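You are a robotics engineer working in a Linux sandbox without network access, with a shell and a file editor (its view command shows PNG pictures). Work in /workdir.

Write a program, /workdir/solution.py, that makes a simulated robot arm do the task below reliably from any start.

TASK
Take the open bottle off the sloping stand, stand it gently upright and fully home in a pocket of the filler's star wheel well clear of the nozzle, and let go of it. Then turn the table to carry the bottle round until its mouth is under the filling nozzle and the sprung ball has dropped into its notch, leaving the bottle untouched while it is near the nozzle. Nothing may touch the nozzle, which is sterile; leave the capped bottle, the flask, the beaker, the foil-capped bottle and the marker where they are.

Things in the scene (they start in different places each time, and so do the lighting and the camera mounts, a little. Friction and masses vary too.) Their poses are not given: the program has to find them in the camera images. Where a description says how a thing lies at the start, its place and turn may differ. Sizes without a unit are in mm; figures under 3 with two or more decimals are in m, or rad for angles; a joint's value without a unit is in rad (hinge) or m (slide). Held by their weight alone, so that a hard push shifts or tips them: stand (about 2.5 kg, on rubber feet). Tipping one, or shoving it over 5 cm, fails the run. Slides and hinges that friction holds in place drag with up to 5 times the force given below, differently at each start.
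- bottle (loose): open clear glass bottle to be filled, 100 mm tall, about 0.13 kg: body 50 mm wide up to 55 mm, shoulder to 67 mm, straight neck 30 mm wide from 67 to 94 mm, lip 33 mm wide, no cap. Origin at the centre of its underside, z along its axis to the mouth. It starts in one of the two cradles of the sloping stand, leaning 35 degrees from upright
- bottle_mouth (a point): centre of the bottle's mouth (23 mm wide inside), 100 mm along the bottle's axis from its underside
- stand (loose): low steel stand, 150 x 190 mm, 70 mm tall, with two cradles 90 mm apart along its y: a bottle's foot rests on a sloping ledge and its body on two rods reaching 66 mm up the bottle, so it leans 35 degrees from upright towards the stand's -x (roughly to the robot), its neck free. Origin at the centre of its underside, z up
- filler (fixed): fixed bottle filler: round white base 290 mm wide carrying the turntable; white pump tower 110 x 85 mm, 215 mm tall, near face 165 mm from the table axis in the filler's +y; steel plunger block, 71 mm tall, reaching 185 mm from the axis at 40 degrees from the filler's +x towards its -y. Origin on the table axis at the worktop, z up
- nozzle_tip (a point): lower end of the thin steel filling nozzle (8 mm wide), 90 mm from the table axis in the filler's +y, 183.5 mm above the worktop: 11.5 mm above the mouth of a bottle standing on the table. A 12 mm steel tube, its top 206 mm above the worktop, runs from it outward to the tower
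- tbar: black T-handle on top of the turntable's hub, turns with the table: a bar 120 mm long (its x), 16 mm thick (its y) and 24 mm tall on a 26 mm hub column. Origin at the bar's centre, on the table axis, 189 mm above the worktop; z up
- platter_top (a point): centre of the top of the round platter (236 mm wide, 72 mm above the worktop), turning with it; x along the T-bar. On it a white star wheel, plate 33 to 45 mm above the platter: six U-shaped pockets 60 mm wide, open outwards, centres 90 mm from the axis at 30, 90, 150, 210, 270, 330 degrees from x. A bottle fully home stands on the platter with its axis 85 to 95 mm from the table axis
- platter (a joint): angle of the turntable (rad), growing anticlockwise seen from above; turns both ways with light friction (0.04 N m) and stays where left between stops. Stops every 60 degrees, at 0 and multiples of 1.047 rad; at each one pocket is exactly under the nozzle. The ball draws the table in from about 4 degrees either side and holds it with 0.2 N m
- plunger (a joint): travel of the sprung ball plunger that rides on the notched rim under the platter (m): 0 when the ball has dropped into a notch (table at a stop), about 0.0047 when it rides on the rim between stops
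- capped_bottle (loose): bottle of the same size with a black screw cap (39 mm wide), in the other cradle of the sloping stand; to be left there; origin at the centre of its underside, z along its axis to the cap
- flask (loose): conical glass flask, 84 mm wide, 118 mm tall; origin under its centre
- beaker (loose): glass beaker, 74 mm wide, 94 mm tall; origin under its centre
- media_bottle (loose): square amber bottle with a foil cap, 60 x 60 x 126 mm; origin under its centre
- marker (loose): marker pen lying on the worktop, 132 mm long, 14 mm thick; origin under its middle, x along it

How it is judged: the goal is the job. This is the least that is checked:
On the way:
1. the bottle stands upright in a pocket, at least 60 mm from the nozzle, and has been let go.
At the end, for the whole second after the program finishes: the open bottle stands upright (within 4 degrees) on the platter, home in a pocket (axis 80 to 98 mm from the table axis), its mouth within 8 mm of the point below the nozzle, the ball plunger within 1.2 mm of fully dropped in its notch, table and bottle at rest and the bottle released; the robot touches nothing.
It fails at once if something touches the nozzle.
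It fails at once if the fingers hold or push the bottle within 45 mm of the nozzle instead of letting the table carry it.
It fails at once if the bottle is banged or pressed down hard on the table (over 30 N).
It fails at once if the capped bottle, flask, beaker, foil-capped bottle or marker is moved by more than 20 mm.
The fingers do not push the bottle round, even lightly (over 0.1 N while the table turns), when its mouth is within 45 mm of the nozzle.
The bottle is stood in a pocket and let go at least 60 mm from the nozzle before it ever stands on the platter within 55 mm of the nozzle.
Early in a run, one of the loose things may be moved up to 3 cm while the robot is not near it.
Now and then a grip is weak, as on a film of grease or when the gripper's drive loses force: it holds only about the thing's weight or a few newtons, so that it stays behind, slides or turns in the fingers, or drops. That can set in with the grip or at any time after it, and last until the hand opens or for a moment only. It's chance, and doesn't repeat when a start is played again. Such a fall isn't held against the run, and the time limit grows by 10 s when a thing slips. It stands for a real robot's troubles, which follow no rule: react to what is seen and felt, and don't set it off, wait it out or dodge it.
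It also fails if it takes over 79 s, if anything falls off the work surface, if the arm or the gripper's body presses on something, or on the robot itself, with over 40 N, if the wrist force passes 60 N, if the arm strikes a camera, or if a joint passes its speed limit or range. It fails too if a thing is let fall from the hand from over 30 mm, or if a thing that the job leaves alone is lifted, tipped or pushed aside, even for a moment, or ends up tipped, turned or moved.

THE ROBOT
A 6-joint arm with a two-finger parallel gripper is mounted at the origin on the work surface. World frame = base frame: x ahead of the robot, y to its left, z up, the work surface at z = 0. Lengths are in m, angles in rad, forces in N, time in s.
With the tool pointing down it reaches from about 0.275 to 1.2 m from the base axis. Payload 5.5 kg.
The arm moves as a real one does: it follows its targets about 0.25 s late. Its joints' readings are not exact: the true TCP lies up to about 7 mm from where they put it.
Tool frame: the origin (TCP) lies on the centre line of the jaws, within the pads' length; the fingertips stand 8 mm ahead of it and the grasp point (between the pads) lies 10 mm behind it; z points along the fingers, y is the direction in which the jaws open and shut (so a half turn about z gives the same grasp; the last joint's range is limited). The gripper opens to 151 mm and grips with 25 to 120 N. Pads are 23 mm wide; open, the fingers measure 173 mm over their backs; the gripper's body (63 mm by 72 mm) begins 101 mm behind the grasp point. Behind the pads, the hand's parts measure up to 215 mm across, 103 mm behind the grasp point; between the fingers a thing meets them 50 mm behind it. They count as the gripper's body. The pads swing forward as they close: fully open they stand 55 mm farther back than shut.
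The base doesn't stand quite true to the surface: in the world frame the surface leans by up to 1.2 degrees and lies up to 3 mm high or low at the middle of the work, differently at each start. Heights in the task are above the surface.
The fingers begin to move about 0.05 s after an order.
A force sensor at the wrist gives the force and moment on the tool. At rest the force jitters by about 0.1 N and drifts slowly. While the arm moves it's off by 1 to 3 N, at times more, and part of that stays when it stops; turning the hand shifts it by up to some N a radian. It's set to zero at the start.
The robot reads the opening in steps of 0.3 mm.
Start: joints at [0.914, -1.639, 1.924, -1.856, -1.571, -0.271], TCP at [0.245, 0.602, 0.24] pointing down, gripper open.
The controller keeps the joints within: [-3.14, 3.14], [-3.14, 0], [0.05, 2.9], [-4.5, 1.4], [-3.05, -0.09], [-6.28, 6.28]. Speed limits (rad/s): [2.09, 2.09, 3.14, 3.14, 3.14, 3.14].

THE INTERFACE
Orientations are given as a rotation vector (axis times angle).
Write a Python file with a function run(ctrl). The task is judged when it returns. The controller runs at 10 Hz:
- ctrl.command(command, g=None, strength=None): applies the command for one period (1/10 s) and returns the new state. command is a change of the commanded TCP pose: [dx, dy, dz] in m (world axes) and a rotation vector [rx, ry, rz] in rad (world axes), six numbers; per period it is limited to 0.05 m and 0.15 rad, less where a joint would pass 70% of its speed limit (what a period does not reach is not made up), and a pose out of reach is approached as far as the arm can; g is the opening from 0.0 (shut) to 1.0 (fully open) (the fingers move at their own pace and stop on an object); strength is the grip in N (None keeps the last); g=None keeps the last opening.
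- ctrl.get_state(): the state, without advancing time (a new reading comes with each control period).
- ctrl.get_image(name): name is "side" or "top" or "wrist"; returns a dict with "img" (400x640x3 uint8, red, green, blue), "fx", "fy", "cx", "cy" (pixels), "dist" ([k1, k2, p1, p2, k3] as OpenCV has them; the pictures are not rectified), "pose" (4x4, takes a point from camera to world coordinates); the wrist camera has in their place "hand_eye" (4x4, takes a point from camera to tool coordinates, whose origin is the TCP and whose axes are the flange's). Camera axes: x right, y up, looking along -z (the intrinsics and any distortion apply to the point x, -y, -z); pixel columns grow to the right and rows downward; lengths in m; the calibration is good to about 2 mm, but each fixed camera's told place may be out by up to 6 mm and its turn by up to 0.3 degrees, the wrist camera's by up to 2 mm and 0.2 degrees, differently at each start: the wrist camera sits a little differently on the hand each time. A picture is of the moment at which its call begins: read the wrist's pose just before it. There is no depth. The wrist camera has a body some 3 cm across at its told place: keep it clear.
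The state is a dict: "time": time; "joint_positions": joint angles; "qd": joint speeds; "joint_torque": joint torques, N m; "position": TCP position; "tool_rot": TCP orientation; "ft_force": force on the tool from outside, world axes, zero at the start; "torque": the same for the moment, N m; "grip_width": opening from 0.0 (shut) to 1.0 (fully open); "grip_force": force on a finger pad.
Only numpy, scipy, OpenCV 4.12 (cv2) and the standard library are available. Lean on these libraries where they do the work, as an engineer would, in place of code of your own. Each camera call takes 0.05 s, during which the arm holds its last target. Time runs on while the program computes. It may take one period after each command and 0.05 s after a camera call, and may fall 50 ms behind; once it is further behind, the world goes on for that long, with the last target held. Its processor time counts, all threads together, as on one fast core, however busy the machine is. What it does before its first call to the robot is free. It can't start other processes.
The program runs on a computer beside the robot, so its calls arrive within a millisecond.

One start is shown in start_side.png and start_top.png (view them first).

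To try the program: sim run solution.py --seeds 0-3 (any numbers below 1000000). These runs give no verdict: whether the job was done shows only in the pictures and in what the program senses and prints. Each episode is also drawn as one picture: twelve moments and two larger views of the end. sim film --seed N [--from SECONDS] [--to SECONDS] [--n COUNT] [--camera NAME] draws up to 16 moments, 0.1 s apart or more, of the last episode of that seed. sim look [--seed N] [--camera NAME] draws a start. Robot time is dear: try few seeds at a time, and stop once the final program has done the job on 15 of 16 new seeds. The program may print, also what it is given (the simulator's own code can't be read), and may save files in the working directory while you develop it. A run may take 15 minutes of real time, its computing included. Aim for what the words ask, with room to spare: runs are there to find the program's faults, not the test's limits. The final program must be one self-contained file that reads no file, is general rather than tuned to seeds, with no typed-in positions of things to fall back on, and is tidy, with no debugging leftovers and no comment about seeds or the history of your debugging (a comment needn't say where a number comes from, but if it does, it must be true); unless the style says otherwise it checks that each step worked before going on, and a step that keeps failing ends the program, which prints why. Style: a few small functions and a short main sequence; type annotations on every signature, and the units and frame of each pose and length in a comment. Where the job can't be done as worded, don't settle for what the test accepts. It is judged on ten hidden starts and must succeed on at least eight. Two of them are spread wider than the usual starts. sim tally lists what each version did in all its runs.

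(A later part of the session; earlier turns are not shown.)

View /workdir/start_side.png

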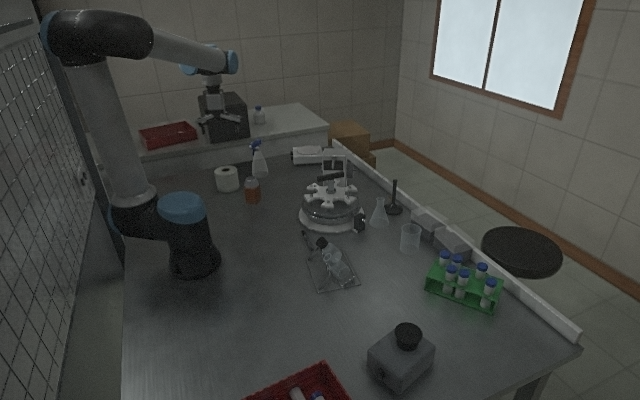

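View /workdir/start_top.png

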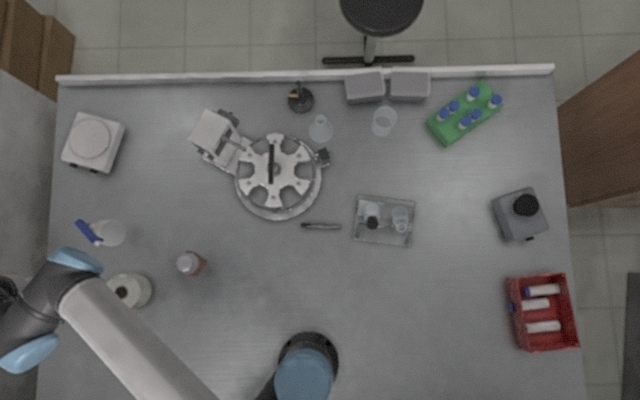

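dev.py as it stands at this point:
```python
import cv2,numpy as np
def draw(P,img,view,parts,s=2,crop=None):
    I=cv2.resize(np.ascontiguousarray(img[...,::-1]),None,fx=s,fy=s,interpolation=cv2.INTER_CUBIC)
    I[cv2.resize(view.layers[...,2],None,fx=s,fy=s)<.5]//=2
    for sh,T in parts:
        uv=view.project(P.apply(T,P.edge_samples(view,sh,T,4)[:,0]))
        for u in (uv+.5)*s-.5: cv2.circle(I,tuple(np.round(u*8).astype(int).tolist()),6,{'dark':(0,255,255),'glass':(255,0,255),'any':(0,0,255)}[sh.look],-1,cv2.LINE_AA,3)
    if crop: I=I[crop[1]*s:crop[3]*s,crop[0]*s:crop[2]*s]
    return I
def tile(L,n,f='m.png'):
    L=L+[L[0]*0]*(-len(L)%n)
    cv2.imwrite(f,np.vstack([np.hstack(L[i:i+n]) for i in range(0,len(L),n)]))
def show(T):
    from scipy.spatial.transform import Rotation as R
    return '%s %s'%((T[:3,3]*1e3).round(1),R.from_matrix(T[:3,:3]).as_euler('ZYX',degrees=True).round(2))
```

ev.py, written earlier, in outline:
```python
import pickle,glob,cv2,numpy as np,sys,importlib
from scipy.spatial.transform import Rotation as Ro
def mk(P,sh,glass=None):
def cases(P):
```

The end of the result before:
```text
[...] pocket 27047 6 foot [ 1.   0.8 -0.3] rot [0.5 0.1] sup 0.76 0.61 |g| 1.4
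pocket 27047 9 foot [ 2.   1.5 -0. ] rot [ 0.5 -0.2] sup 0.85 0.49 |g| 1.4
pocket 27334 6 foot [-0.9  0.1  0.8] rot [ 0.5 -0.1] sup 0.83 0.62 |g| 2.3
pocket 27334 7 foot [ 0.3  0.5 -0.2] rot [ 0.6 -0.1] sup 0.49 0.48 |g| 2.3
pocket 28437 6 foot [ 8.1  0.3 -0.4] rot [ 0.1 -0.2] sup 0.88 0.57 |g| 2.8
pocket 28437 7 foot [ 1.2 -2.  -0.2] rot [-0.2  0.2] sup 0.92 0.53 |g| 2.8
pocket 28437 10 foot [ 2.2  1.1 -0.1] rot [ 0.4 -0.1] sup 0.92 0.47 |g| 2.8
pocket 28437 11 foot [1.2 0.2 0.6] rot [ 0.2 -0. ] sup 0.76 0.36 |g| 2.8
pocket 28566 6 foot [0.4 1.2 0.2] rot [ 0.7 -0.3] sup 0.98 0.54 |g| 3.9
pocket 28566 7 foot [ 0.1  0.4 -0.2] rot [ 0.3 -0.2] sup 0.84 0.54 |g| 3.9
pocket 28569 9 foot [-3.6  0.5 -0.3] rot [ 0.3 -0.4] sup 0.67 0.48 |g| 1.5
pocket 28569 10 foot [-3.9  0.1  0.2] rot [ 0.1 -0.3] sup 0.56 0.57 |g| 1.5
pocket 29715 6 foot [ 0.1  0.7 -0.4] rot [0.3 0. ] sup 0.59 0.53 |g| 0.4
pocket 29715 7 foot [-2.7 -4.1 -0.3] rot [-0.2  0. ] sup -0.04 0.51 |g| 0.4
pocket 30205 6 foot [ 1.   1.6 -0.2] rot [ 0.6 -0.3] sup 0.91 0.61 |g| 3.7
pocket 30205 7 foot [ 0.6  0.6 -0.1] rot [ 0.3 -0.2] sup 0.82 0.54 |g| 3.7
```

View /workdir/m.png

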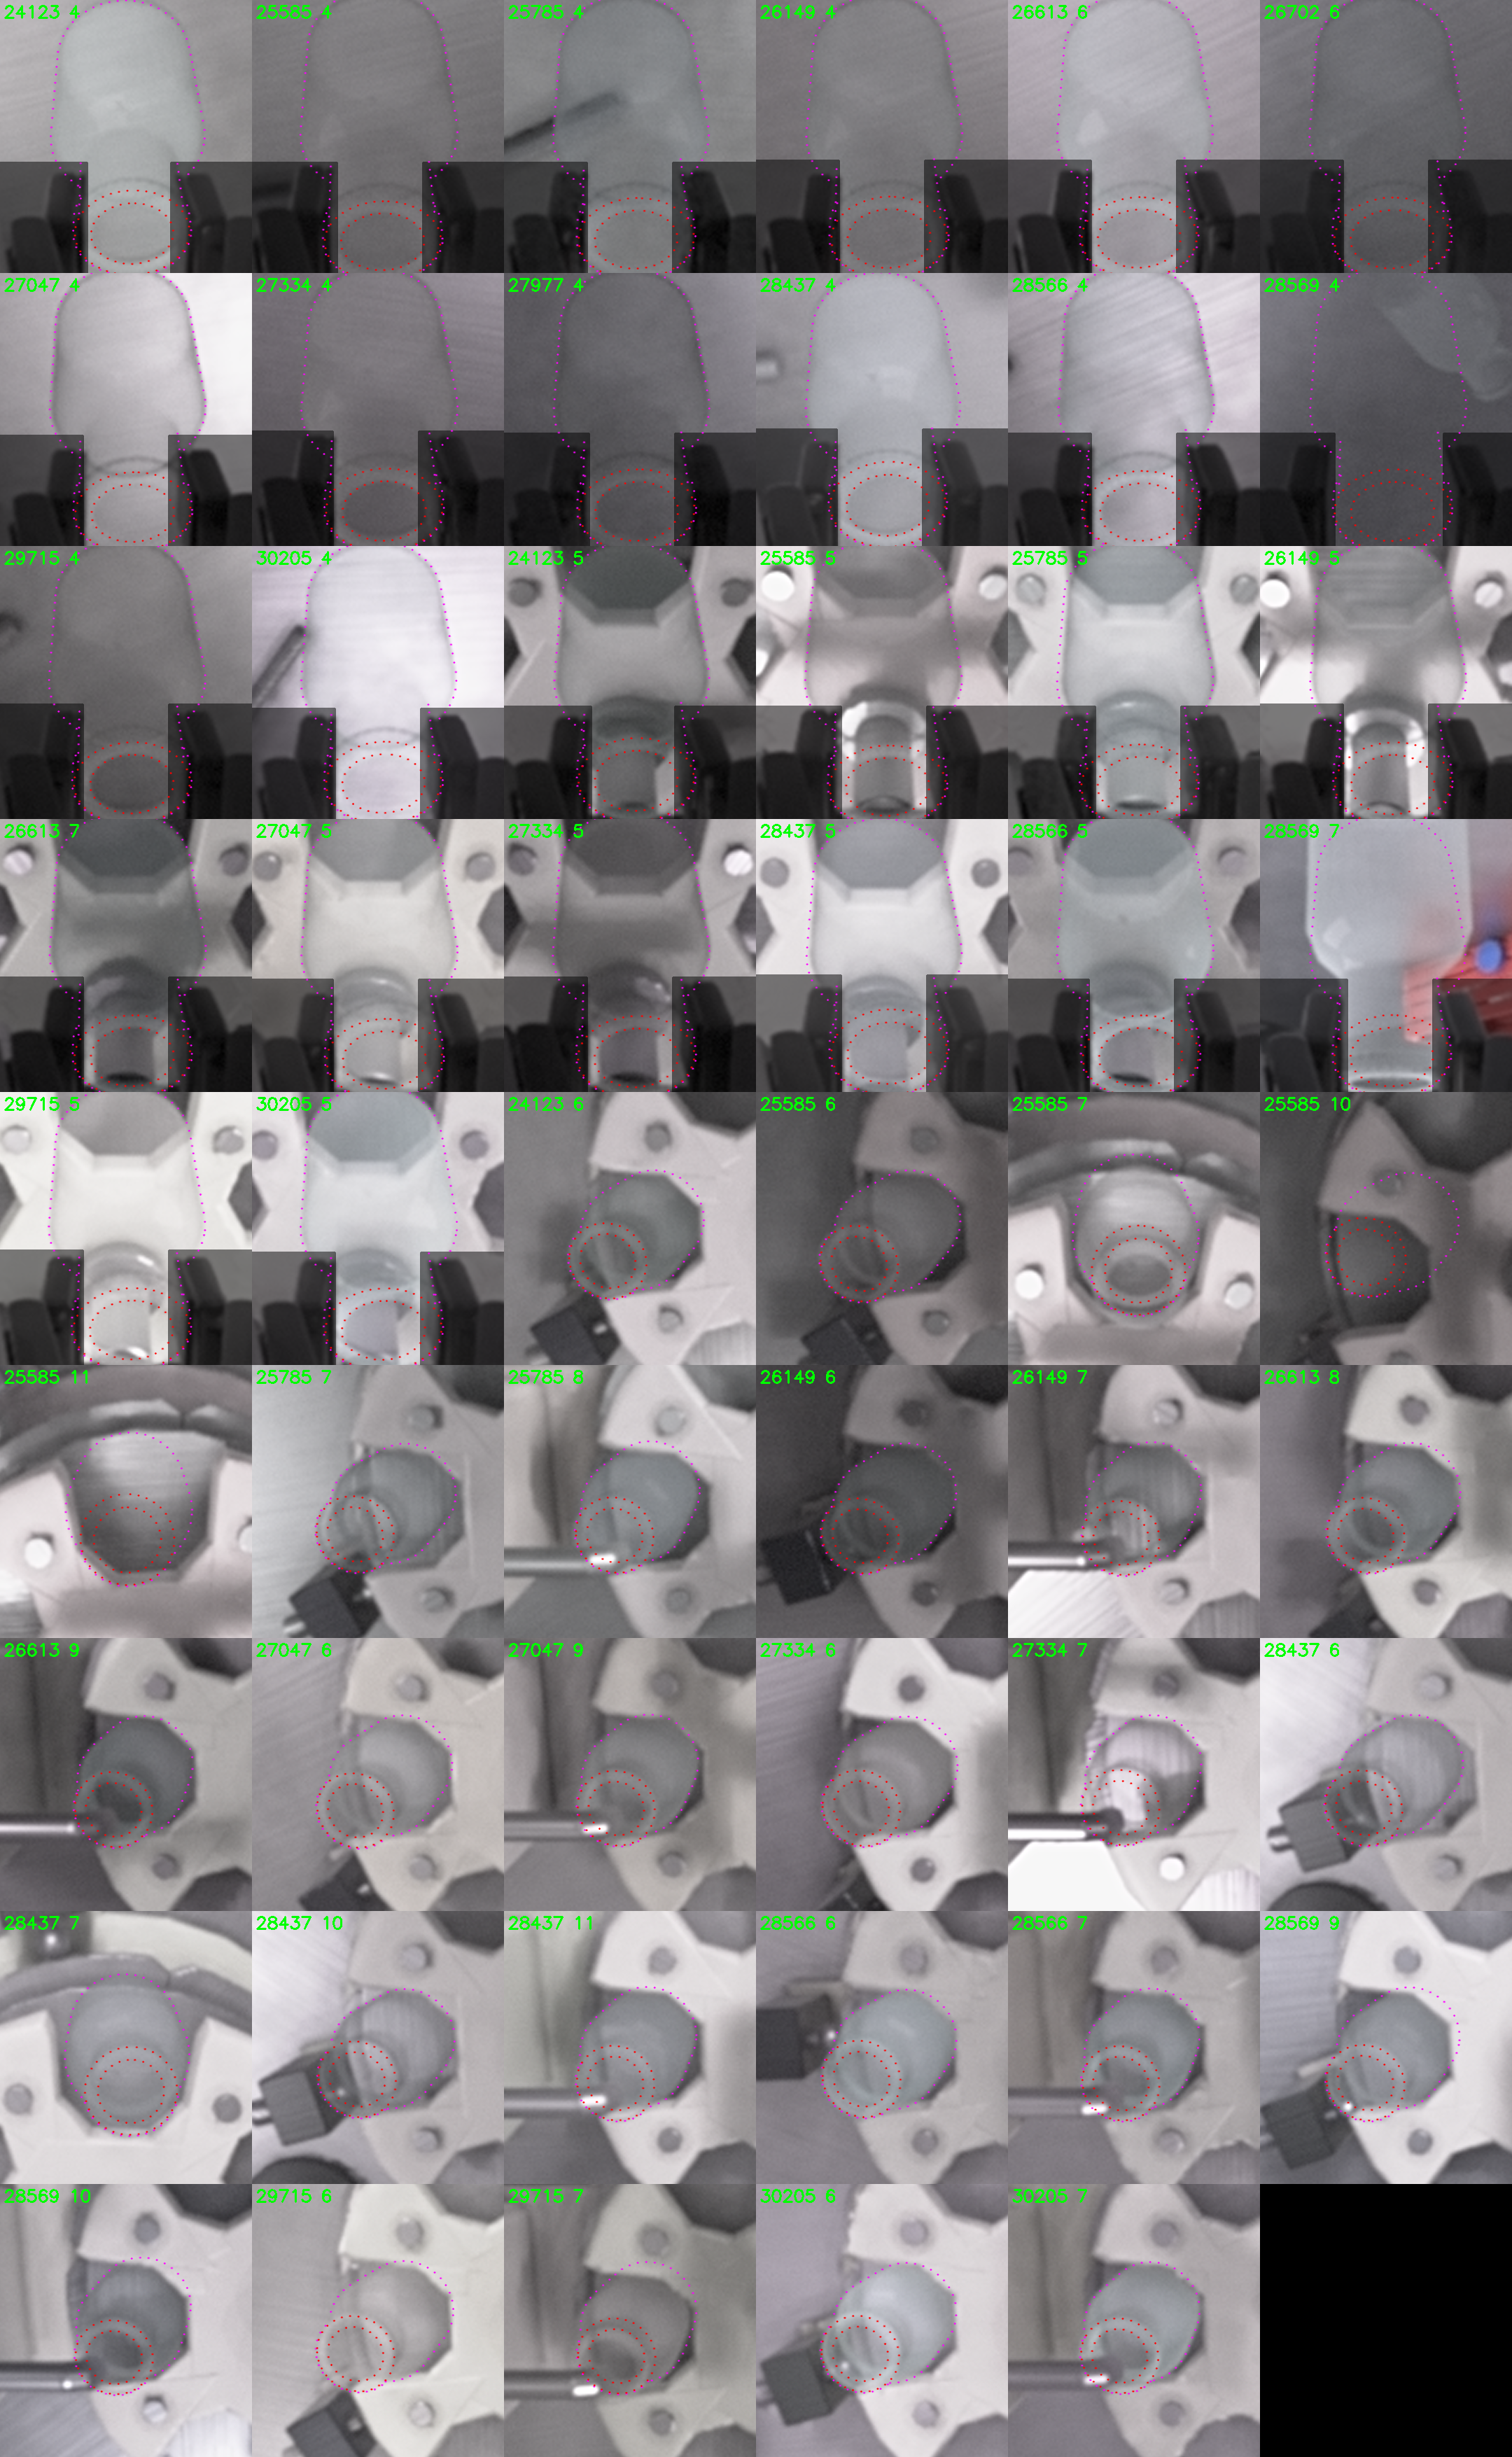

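```bash
cd /workdir; python3 - <<'E'
import pickle,numpy as np,solution as P,matplotlib
matplotlib.use('Agg');import matplotlib.pyplot as plt
fig,ax=plt.subplots(4,2,figsize=(16,11))
for c,f in enumerate(['d/q_29715367.pkl','d/q_30205209.pkl']):
    S=[s for s in pickle.load(open(f,'rb'))['states'] if s['time']>23]
    t=[s['time'] for s in S]
    yaw=np.unwrap([P.heading(P.pose(s['position'],s['tool_rot'])[:3,0]) for s in S])
    ax[0,c].plot(t[1:],np.diff(yaw)*10,'.-');ax[1,c].plot(t,[s['torque'][2] for s in S],'.-');ax[2,c].plot(t,[s['ft_force'] for s in S]);ax[3,c].plot(t,[(s['grip_width']*151,s['grip_force']) for s in S])
    for a in ax[:,c]:a.grid()
plt.tight_layout();plt.savefig('m.png',dpi=80)
E
sim film --seed 310 --from 29 --to 41 --n 16 --camera wrist
```

View /workdir/m.png

```text
picture: /workdir/pics/part_0_310.png
Traceback (most recent call last):
  File "<stdin>", line 1, in <module>
ModuleNotFoundError: No module named 'matplotlib'
```

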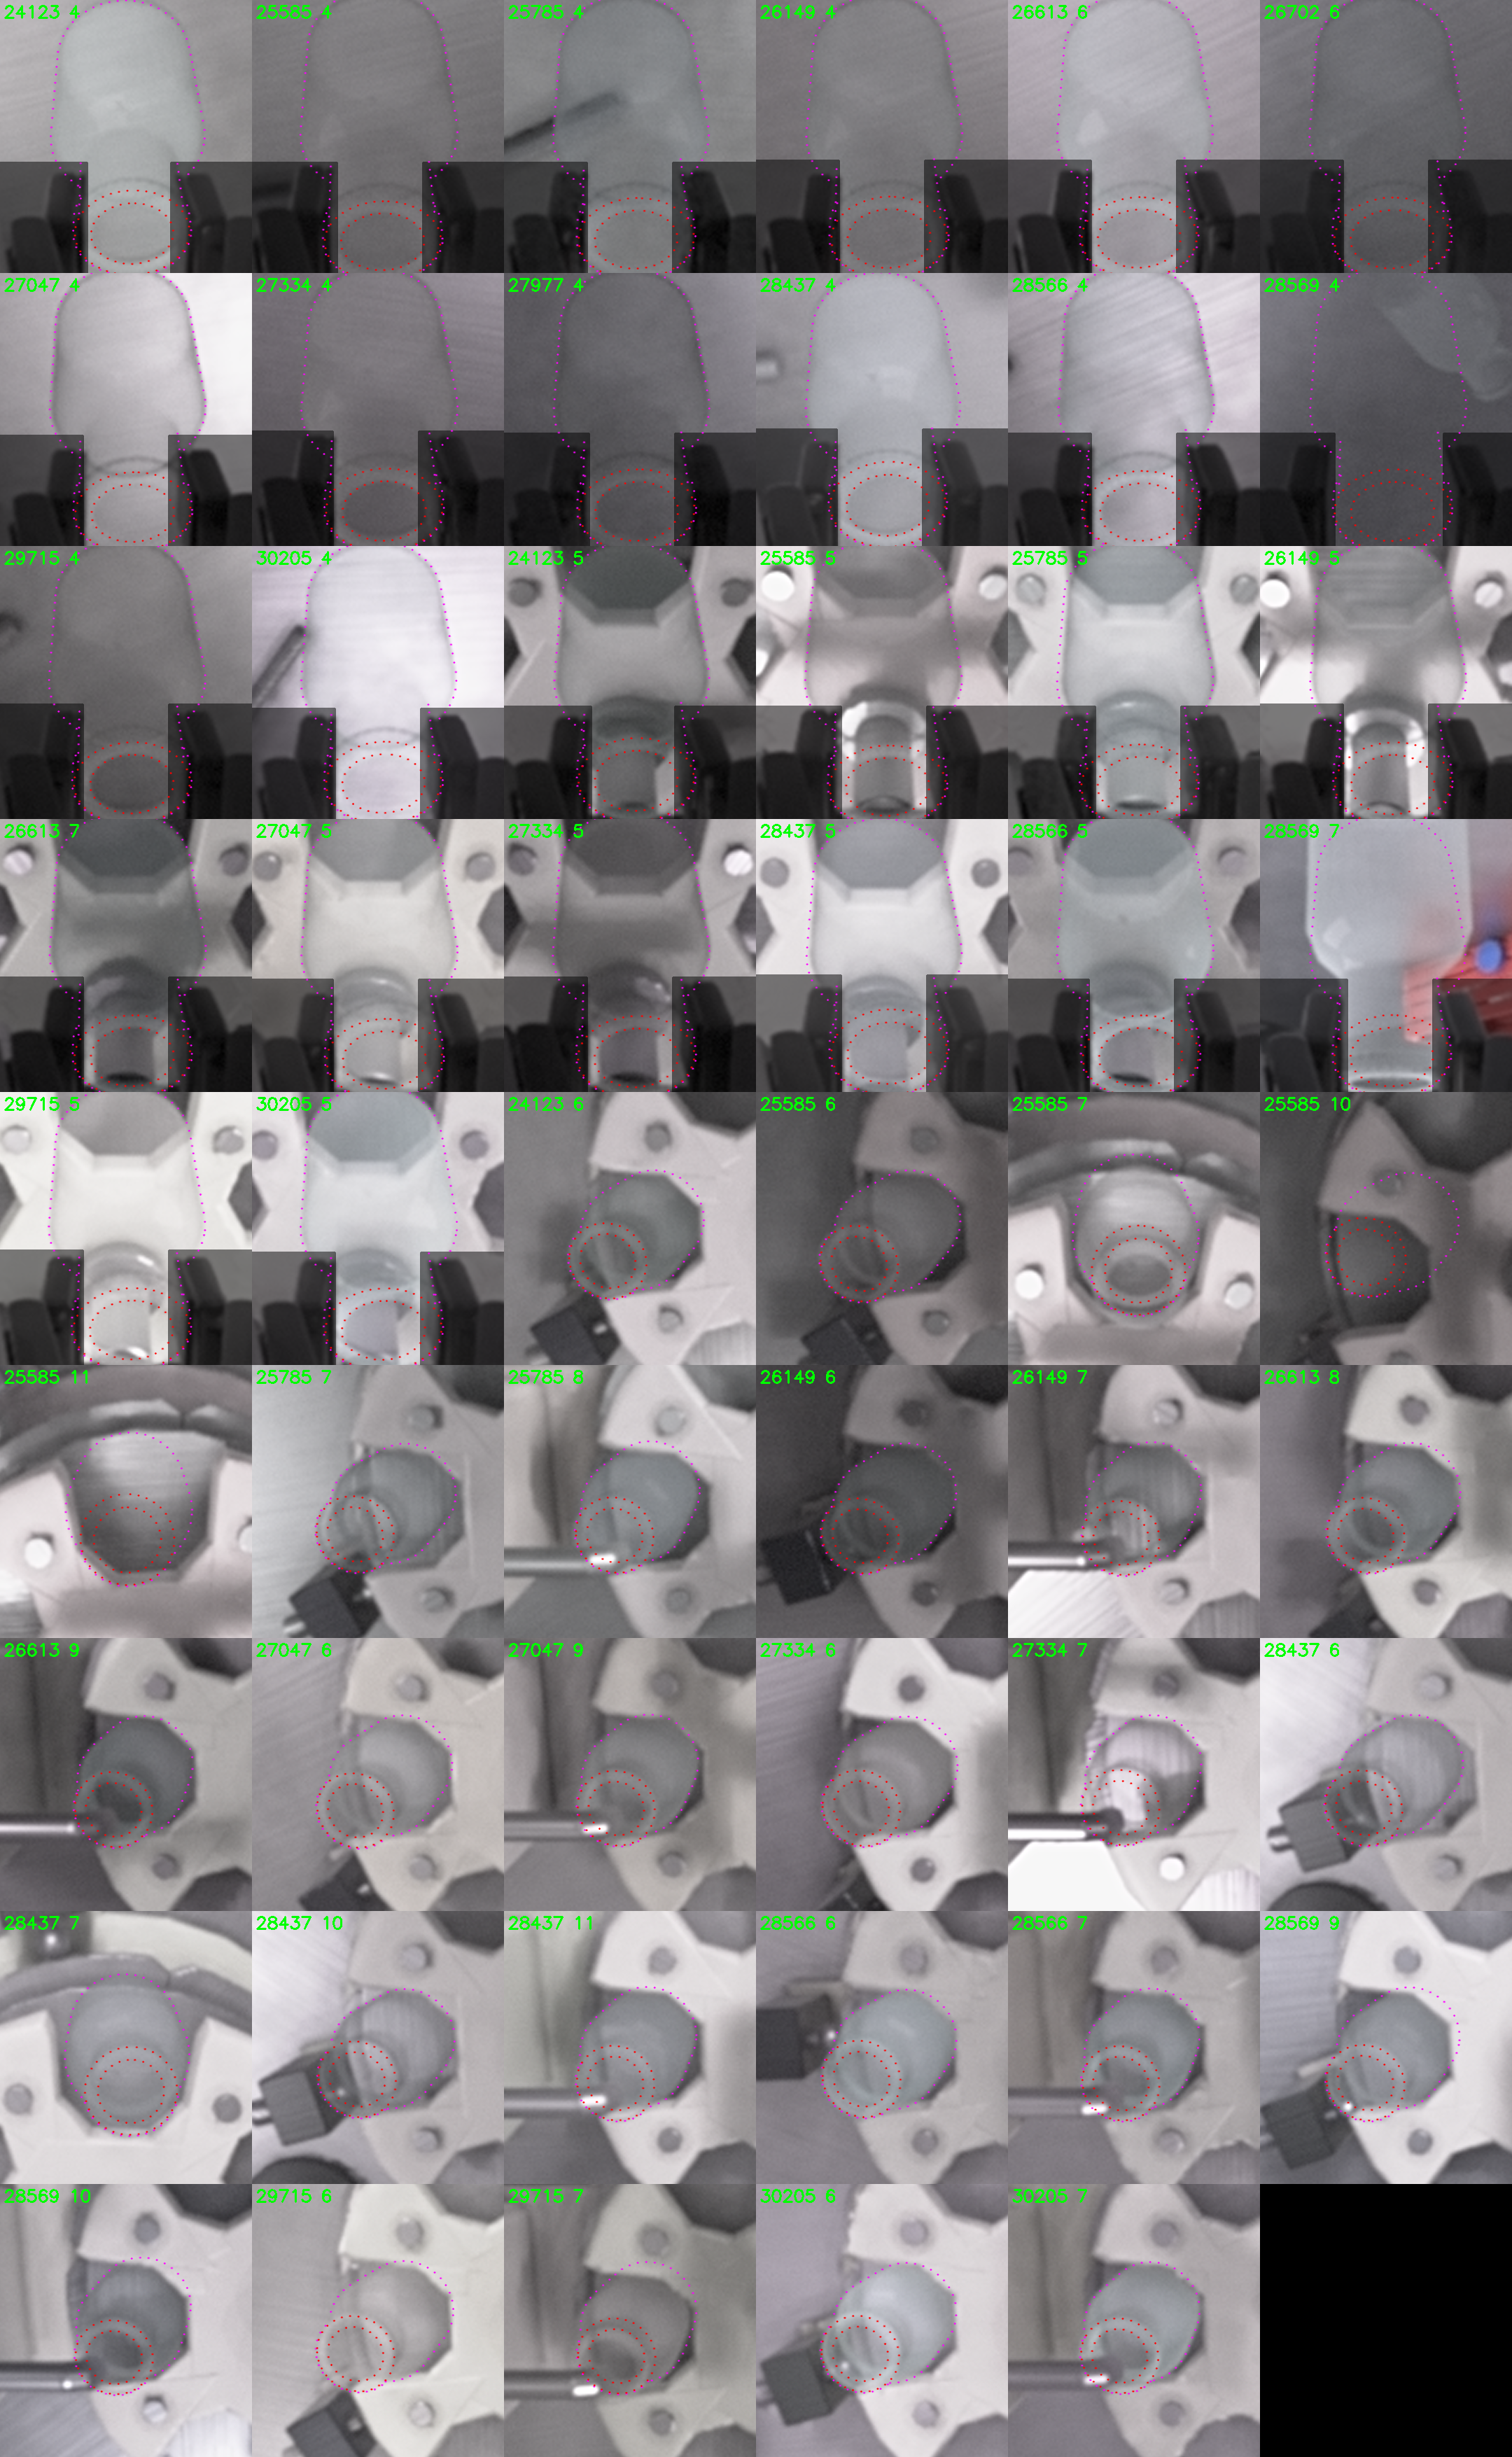

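View /workdir/pics/part_0_310.png

```bash
cd /workdir; python3 - <<'E'
import pickle,numpy as np,solution as P,cv2
from dev import tile,draw
from ev import mk
S=[s for s in pickle.load(open('d/q_29715367.pkl','rb'))['states'] if 30<s['time']<41]
yaw=np.degrees(np.unwrap([P.heading(P.pose(s['position'],s['tool_rot'])[:3,0]) for s in S]))
for s,y in list(zip(S,yaw))[::2]: print('%.1f %.1f tq %.2f'%(s['time'],y,s['torque'][2]),s['ft_force'].round(0),round(s['grip_width']*151,1))
L=[]
for f,j in (('29715367',7),('30205209',7),('28566462',7)):
    R=pickle.load(open('d/q_%s.pkl'%f,'rb'));sh=R['shots'][j];v=mk(P,sh)
    T=[t for i,t in R['log'] if i==j and t[0]=='B'][0][2]
    c=v.project(P.apply(T,[0,0,.06])).astype(int)
    I=sh[2]['img'].astype(np.float32);crop=I[c[1]-50:c[1]+50,c[0]-50:c[0]+50];lo,hi=np.percentile(crop,[1,70]);I=np.clip((I-lo)/(hi-lo)*200,0,255).astype(np.uint8)
    for parts in ([],P.bottle_parts(T)): L.append(draw(P,I,v,parts,s=6,crop=(c[0]-50,c[1]-50,c[0]+50,c[1]+50)))
tile(L[::2]+L[1::2],3)
E
```

View /workdir/m.png

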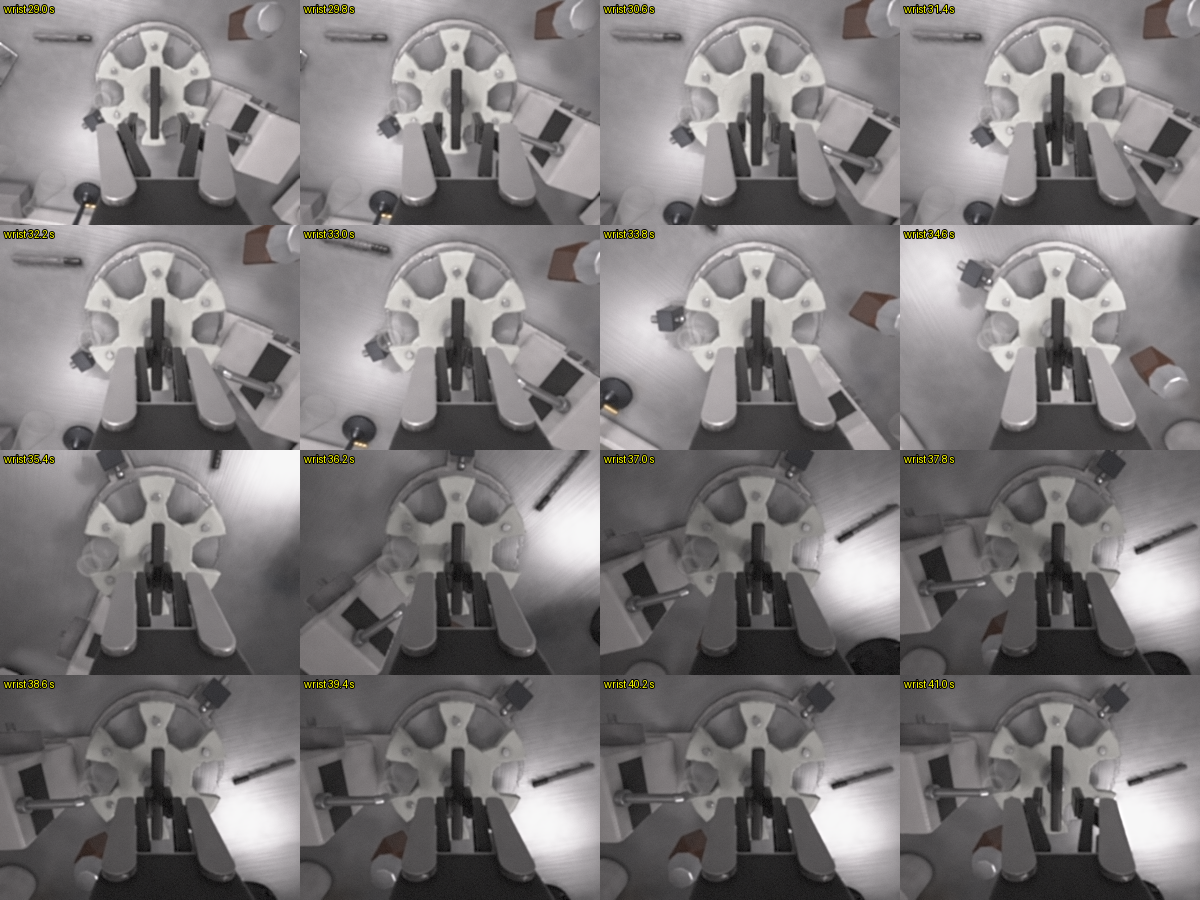

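```text
30.1 -169.0 tq 0.01 [ 0. -1. -1.] 34.9
30.3 -169.0 tq -0.00 [-0. -0. -0.] 34.9
30.5 -169.0 tq 0.00 [-0. -0.  0.] 34.9
30.7 -169.0 tq -0.01 [-0.  0.  0.] 24.9
30.9 -169.0 tq -0.02 [-0.  0.  0.] 23.2
31.1 -169.0 tq -0.02 [-0.  0.  0.] 19.0
31.3 -169.0 tq 0.03 [-2. -4.  2.] 15.4
31.5 -169.0 tq 0.03 [-3. -4.  5.] 14.2
31.7 -169.0 tq -0.00 [-5. -4.  9.] 12.3
31.9 -169.0 tq -0.00 [-4. -3.  9.] 11.2
32.1 -169.0 tq -0.04 [ 0. -2.  3.] 11.2
32.3 -168.5 tq -0.37 [ 2. -1. -0.] 11.2
32.5 -167.3 tq -0.33 [ 2. -1. -1.] 11.2
32.7 -165.2 tq -0.35 [ 2. -1.  0.] 11.2
32.9 -162.2 tq -0.32 [ 2. -2.  0.] 11.2
33.1 -158.3 tq -0.37 [ 1. -2.  0.] 11.2
33.3 -153.7 tq -0.36 [ 1. -2.  0.] 11.2
33.5 -148.4 tq -0.34 [ 1. -3.  0.] 11.2
33.7 -142.3 tq -0.33 [ 2. -4.  0.] 11.2
33.9 -135.7 tq -0.35 [ 3. -5. -1.] 11.2
34.1 -128.5 tq -0.76 [ 2. -4. -1.] 11.2
34.3 -120.9 tq -0.34 [ 4. -5. -1.] 11.2
34.5 -113.0 tq -0.32 [ 4. -4. -2.] 11.2
34.7 -104.8 tq -0.35 [ 4. -3. -2.] 11.2
34.9 -96.5 tq -0.38 [ 5. -3. -1.] 11.2
35.1 -88.1 tq -0.33 [ 7. -3. -2.] 11.2
35.3 -79.8 tq -0.38 [ 5. -2. -2.] 11.2
35.5 -71.7 tq -0.06 [ 6. -1. -2.] 11.2
35.7 -63.8 tq -0.27 [ 5.  0. -1.] 11.2
35.9 -56.2 tq -0.35 [6. 1. 1.] 11.2
36.1 -49.1 tq -0.39 [ 5.  2. -0.] 11.2
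36.3 -42.6 tq -0.38 [4. 2. 1.] 11.2
36.5 -36.6 tq -0.38 [4. 4. 1.] 11.2
36.7 -31.3 tq -0.41 [2. 3. 1.] 11.2
36.9 -26.8 tq -0.38 [3. 4. 1.] 11.2
37.1 -23.1 tq -0.36 [2. 3. 2.] 11.2
37.3 -20.2 tq -0.40 [2. 2. 2.] 11.2
37.5 -18.2 tq -0.34 [2. 3. 1.] 11.2
37.7 -17.1 tq -0.34 [1. 2. 1.] 11.2
37.9 -16.1 tq -0.36 [1. 2. 1.] 11.2
38.1 -15.0 tq -0.38 [1. 1. 1.] 11.2
38.3 -13.8 tq -0.34 [1. 1. 1.] 11.2
38.5 -13.0 tq -0.22 [1. 1. 0.] 11.2
38.7 -12.4 tq -0.11 [1. 1. 0.] 11.2
38.9 -12.0 tq -0.09 [1. 1. 1.] 11.2
39.1 -11.5 tq -0.10 [0. 1. 0.] 11.2
39.3 -11.1 tq -0.11 [1. 1. 0.] 11.2
39.5 -10.6 tq -0.12 [1. 0. 0.] 11.2
39.7 -10.2 tq -0.13 [0. 0. 1.] 11.2
39.9 -9.8 tq -0.19 [-0.  0.  1.] 11.2
40.1 -9.4 tq -0.49 [-0. -0.  1.] 11.2
40.3 -9.4 tq -0.03 [-0. -1. -1.] 17.6
40.5 -9.5 tq -0.03 [-0. -1. -0.] 34.9
40.7 -9.5 tq -0.02 [-0. -1. -0.] 34.9
40.9 -9.5 tq -0.02 [ 0. -0. -1.] 34.9
```

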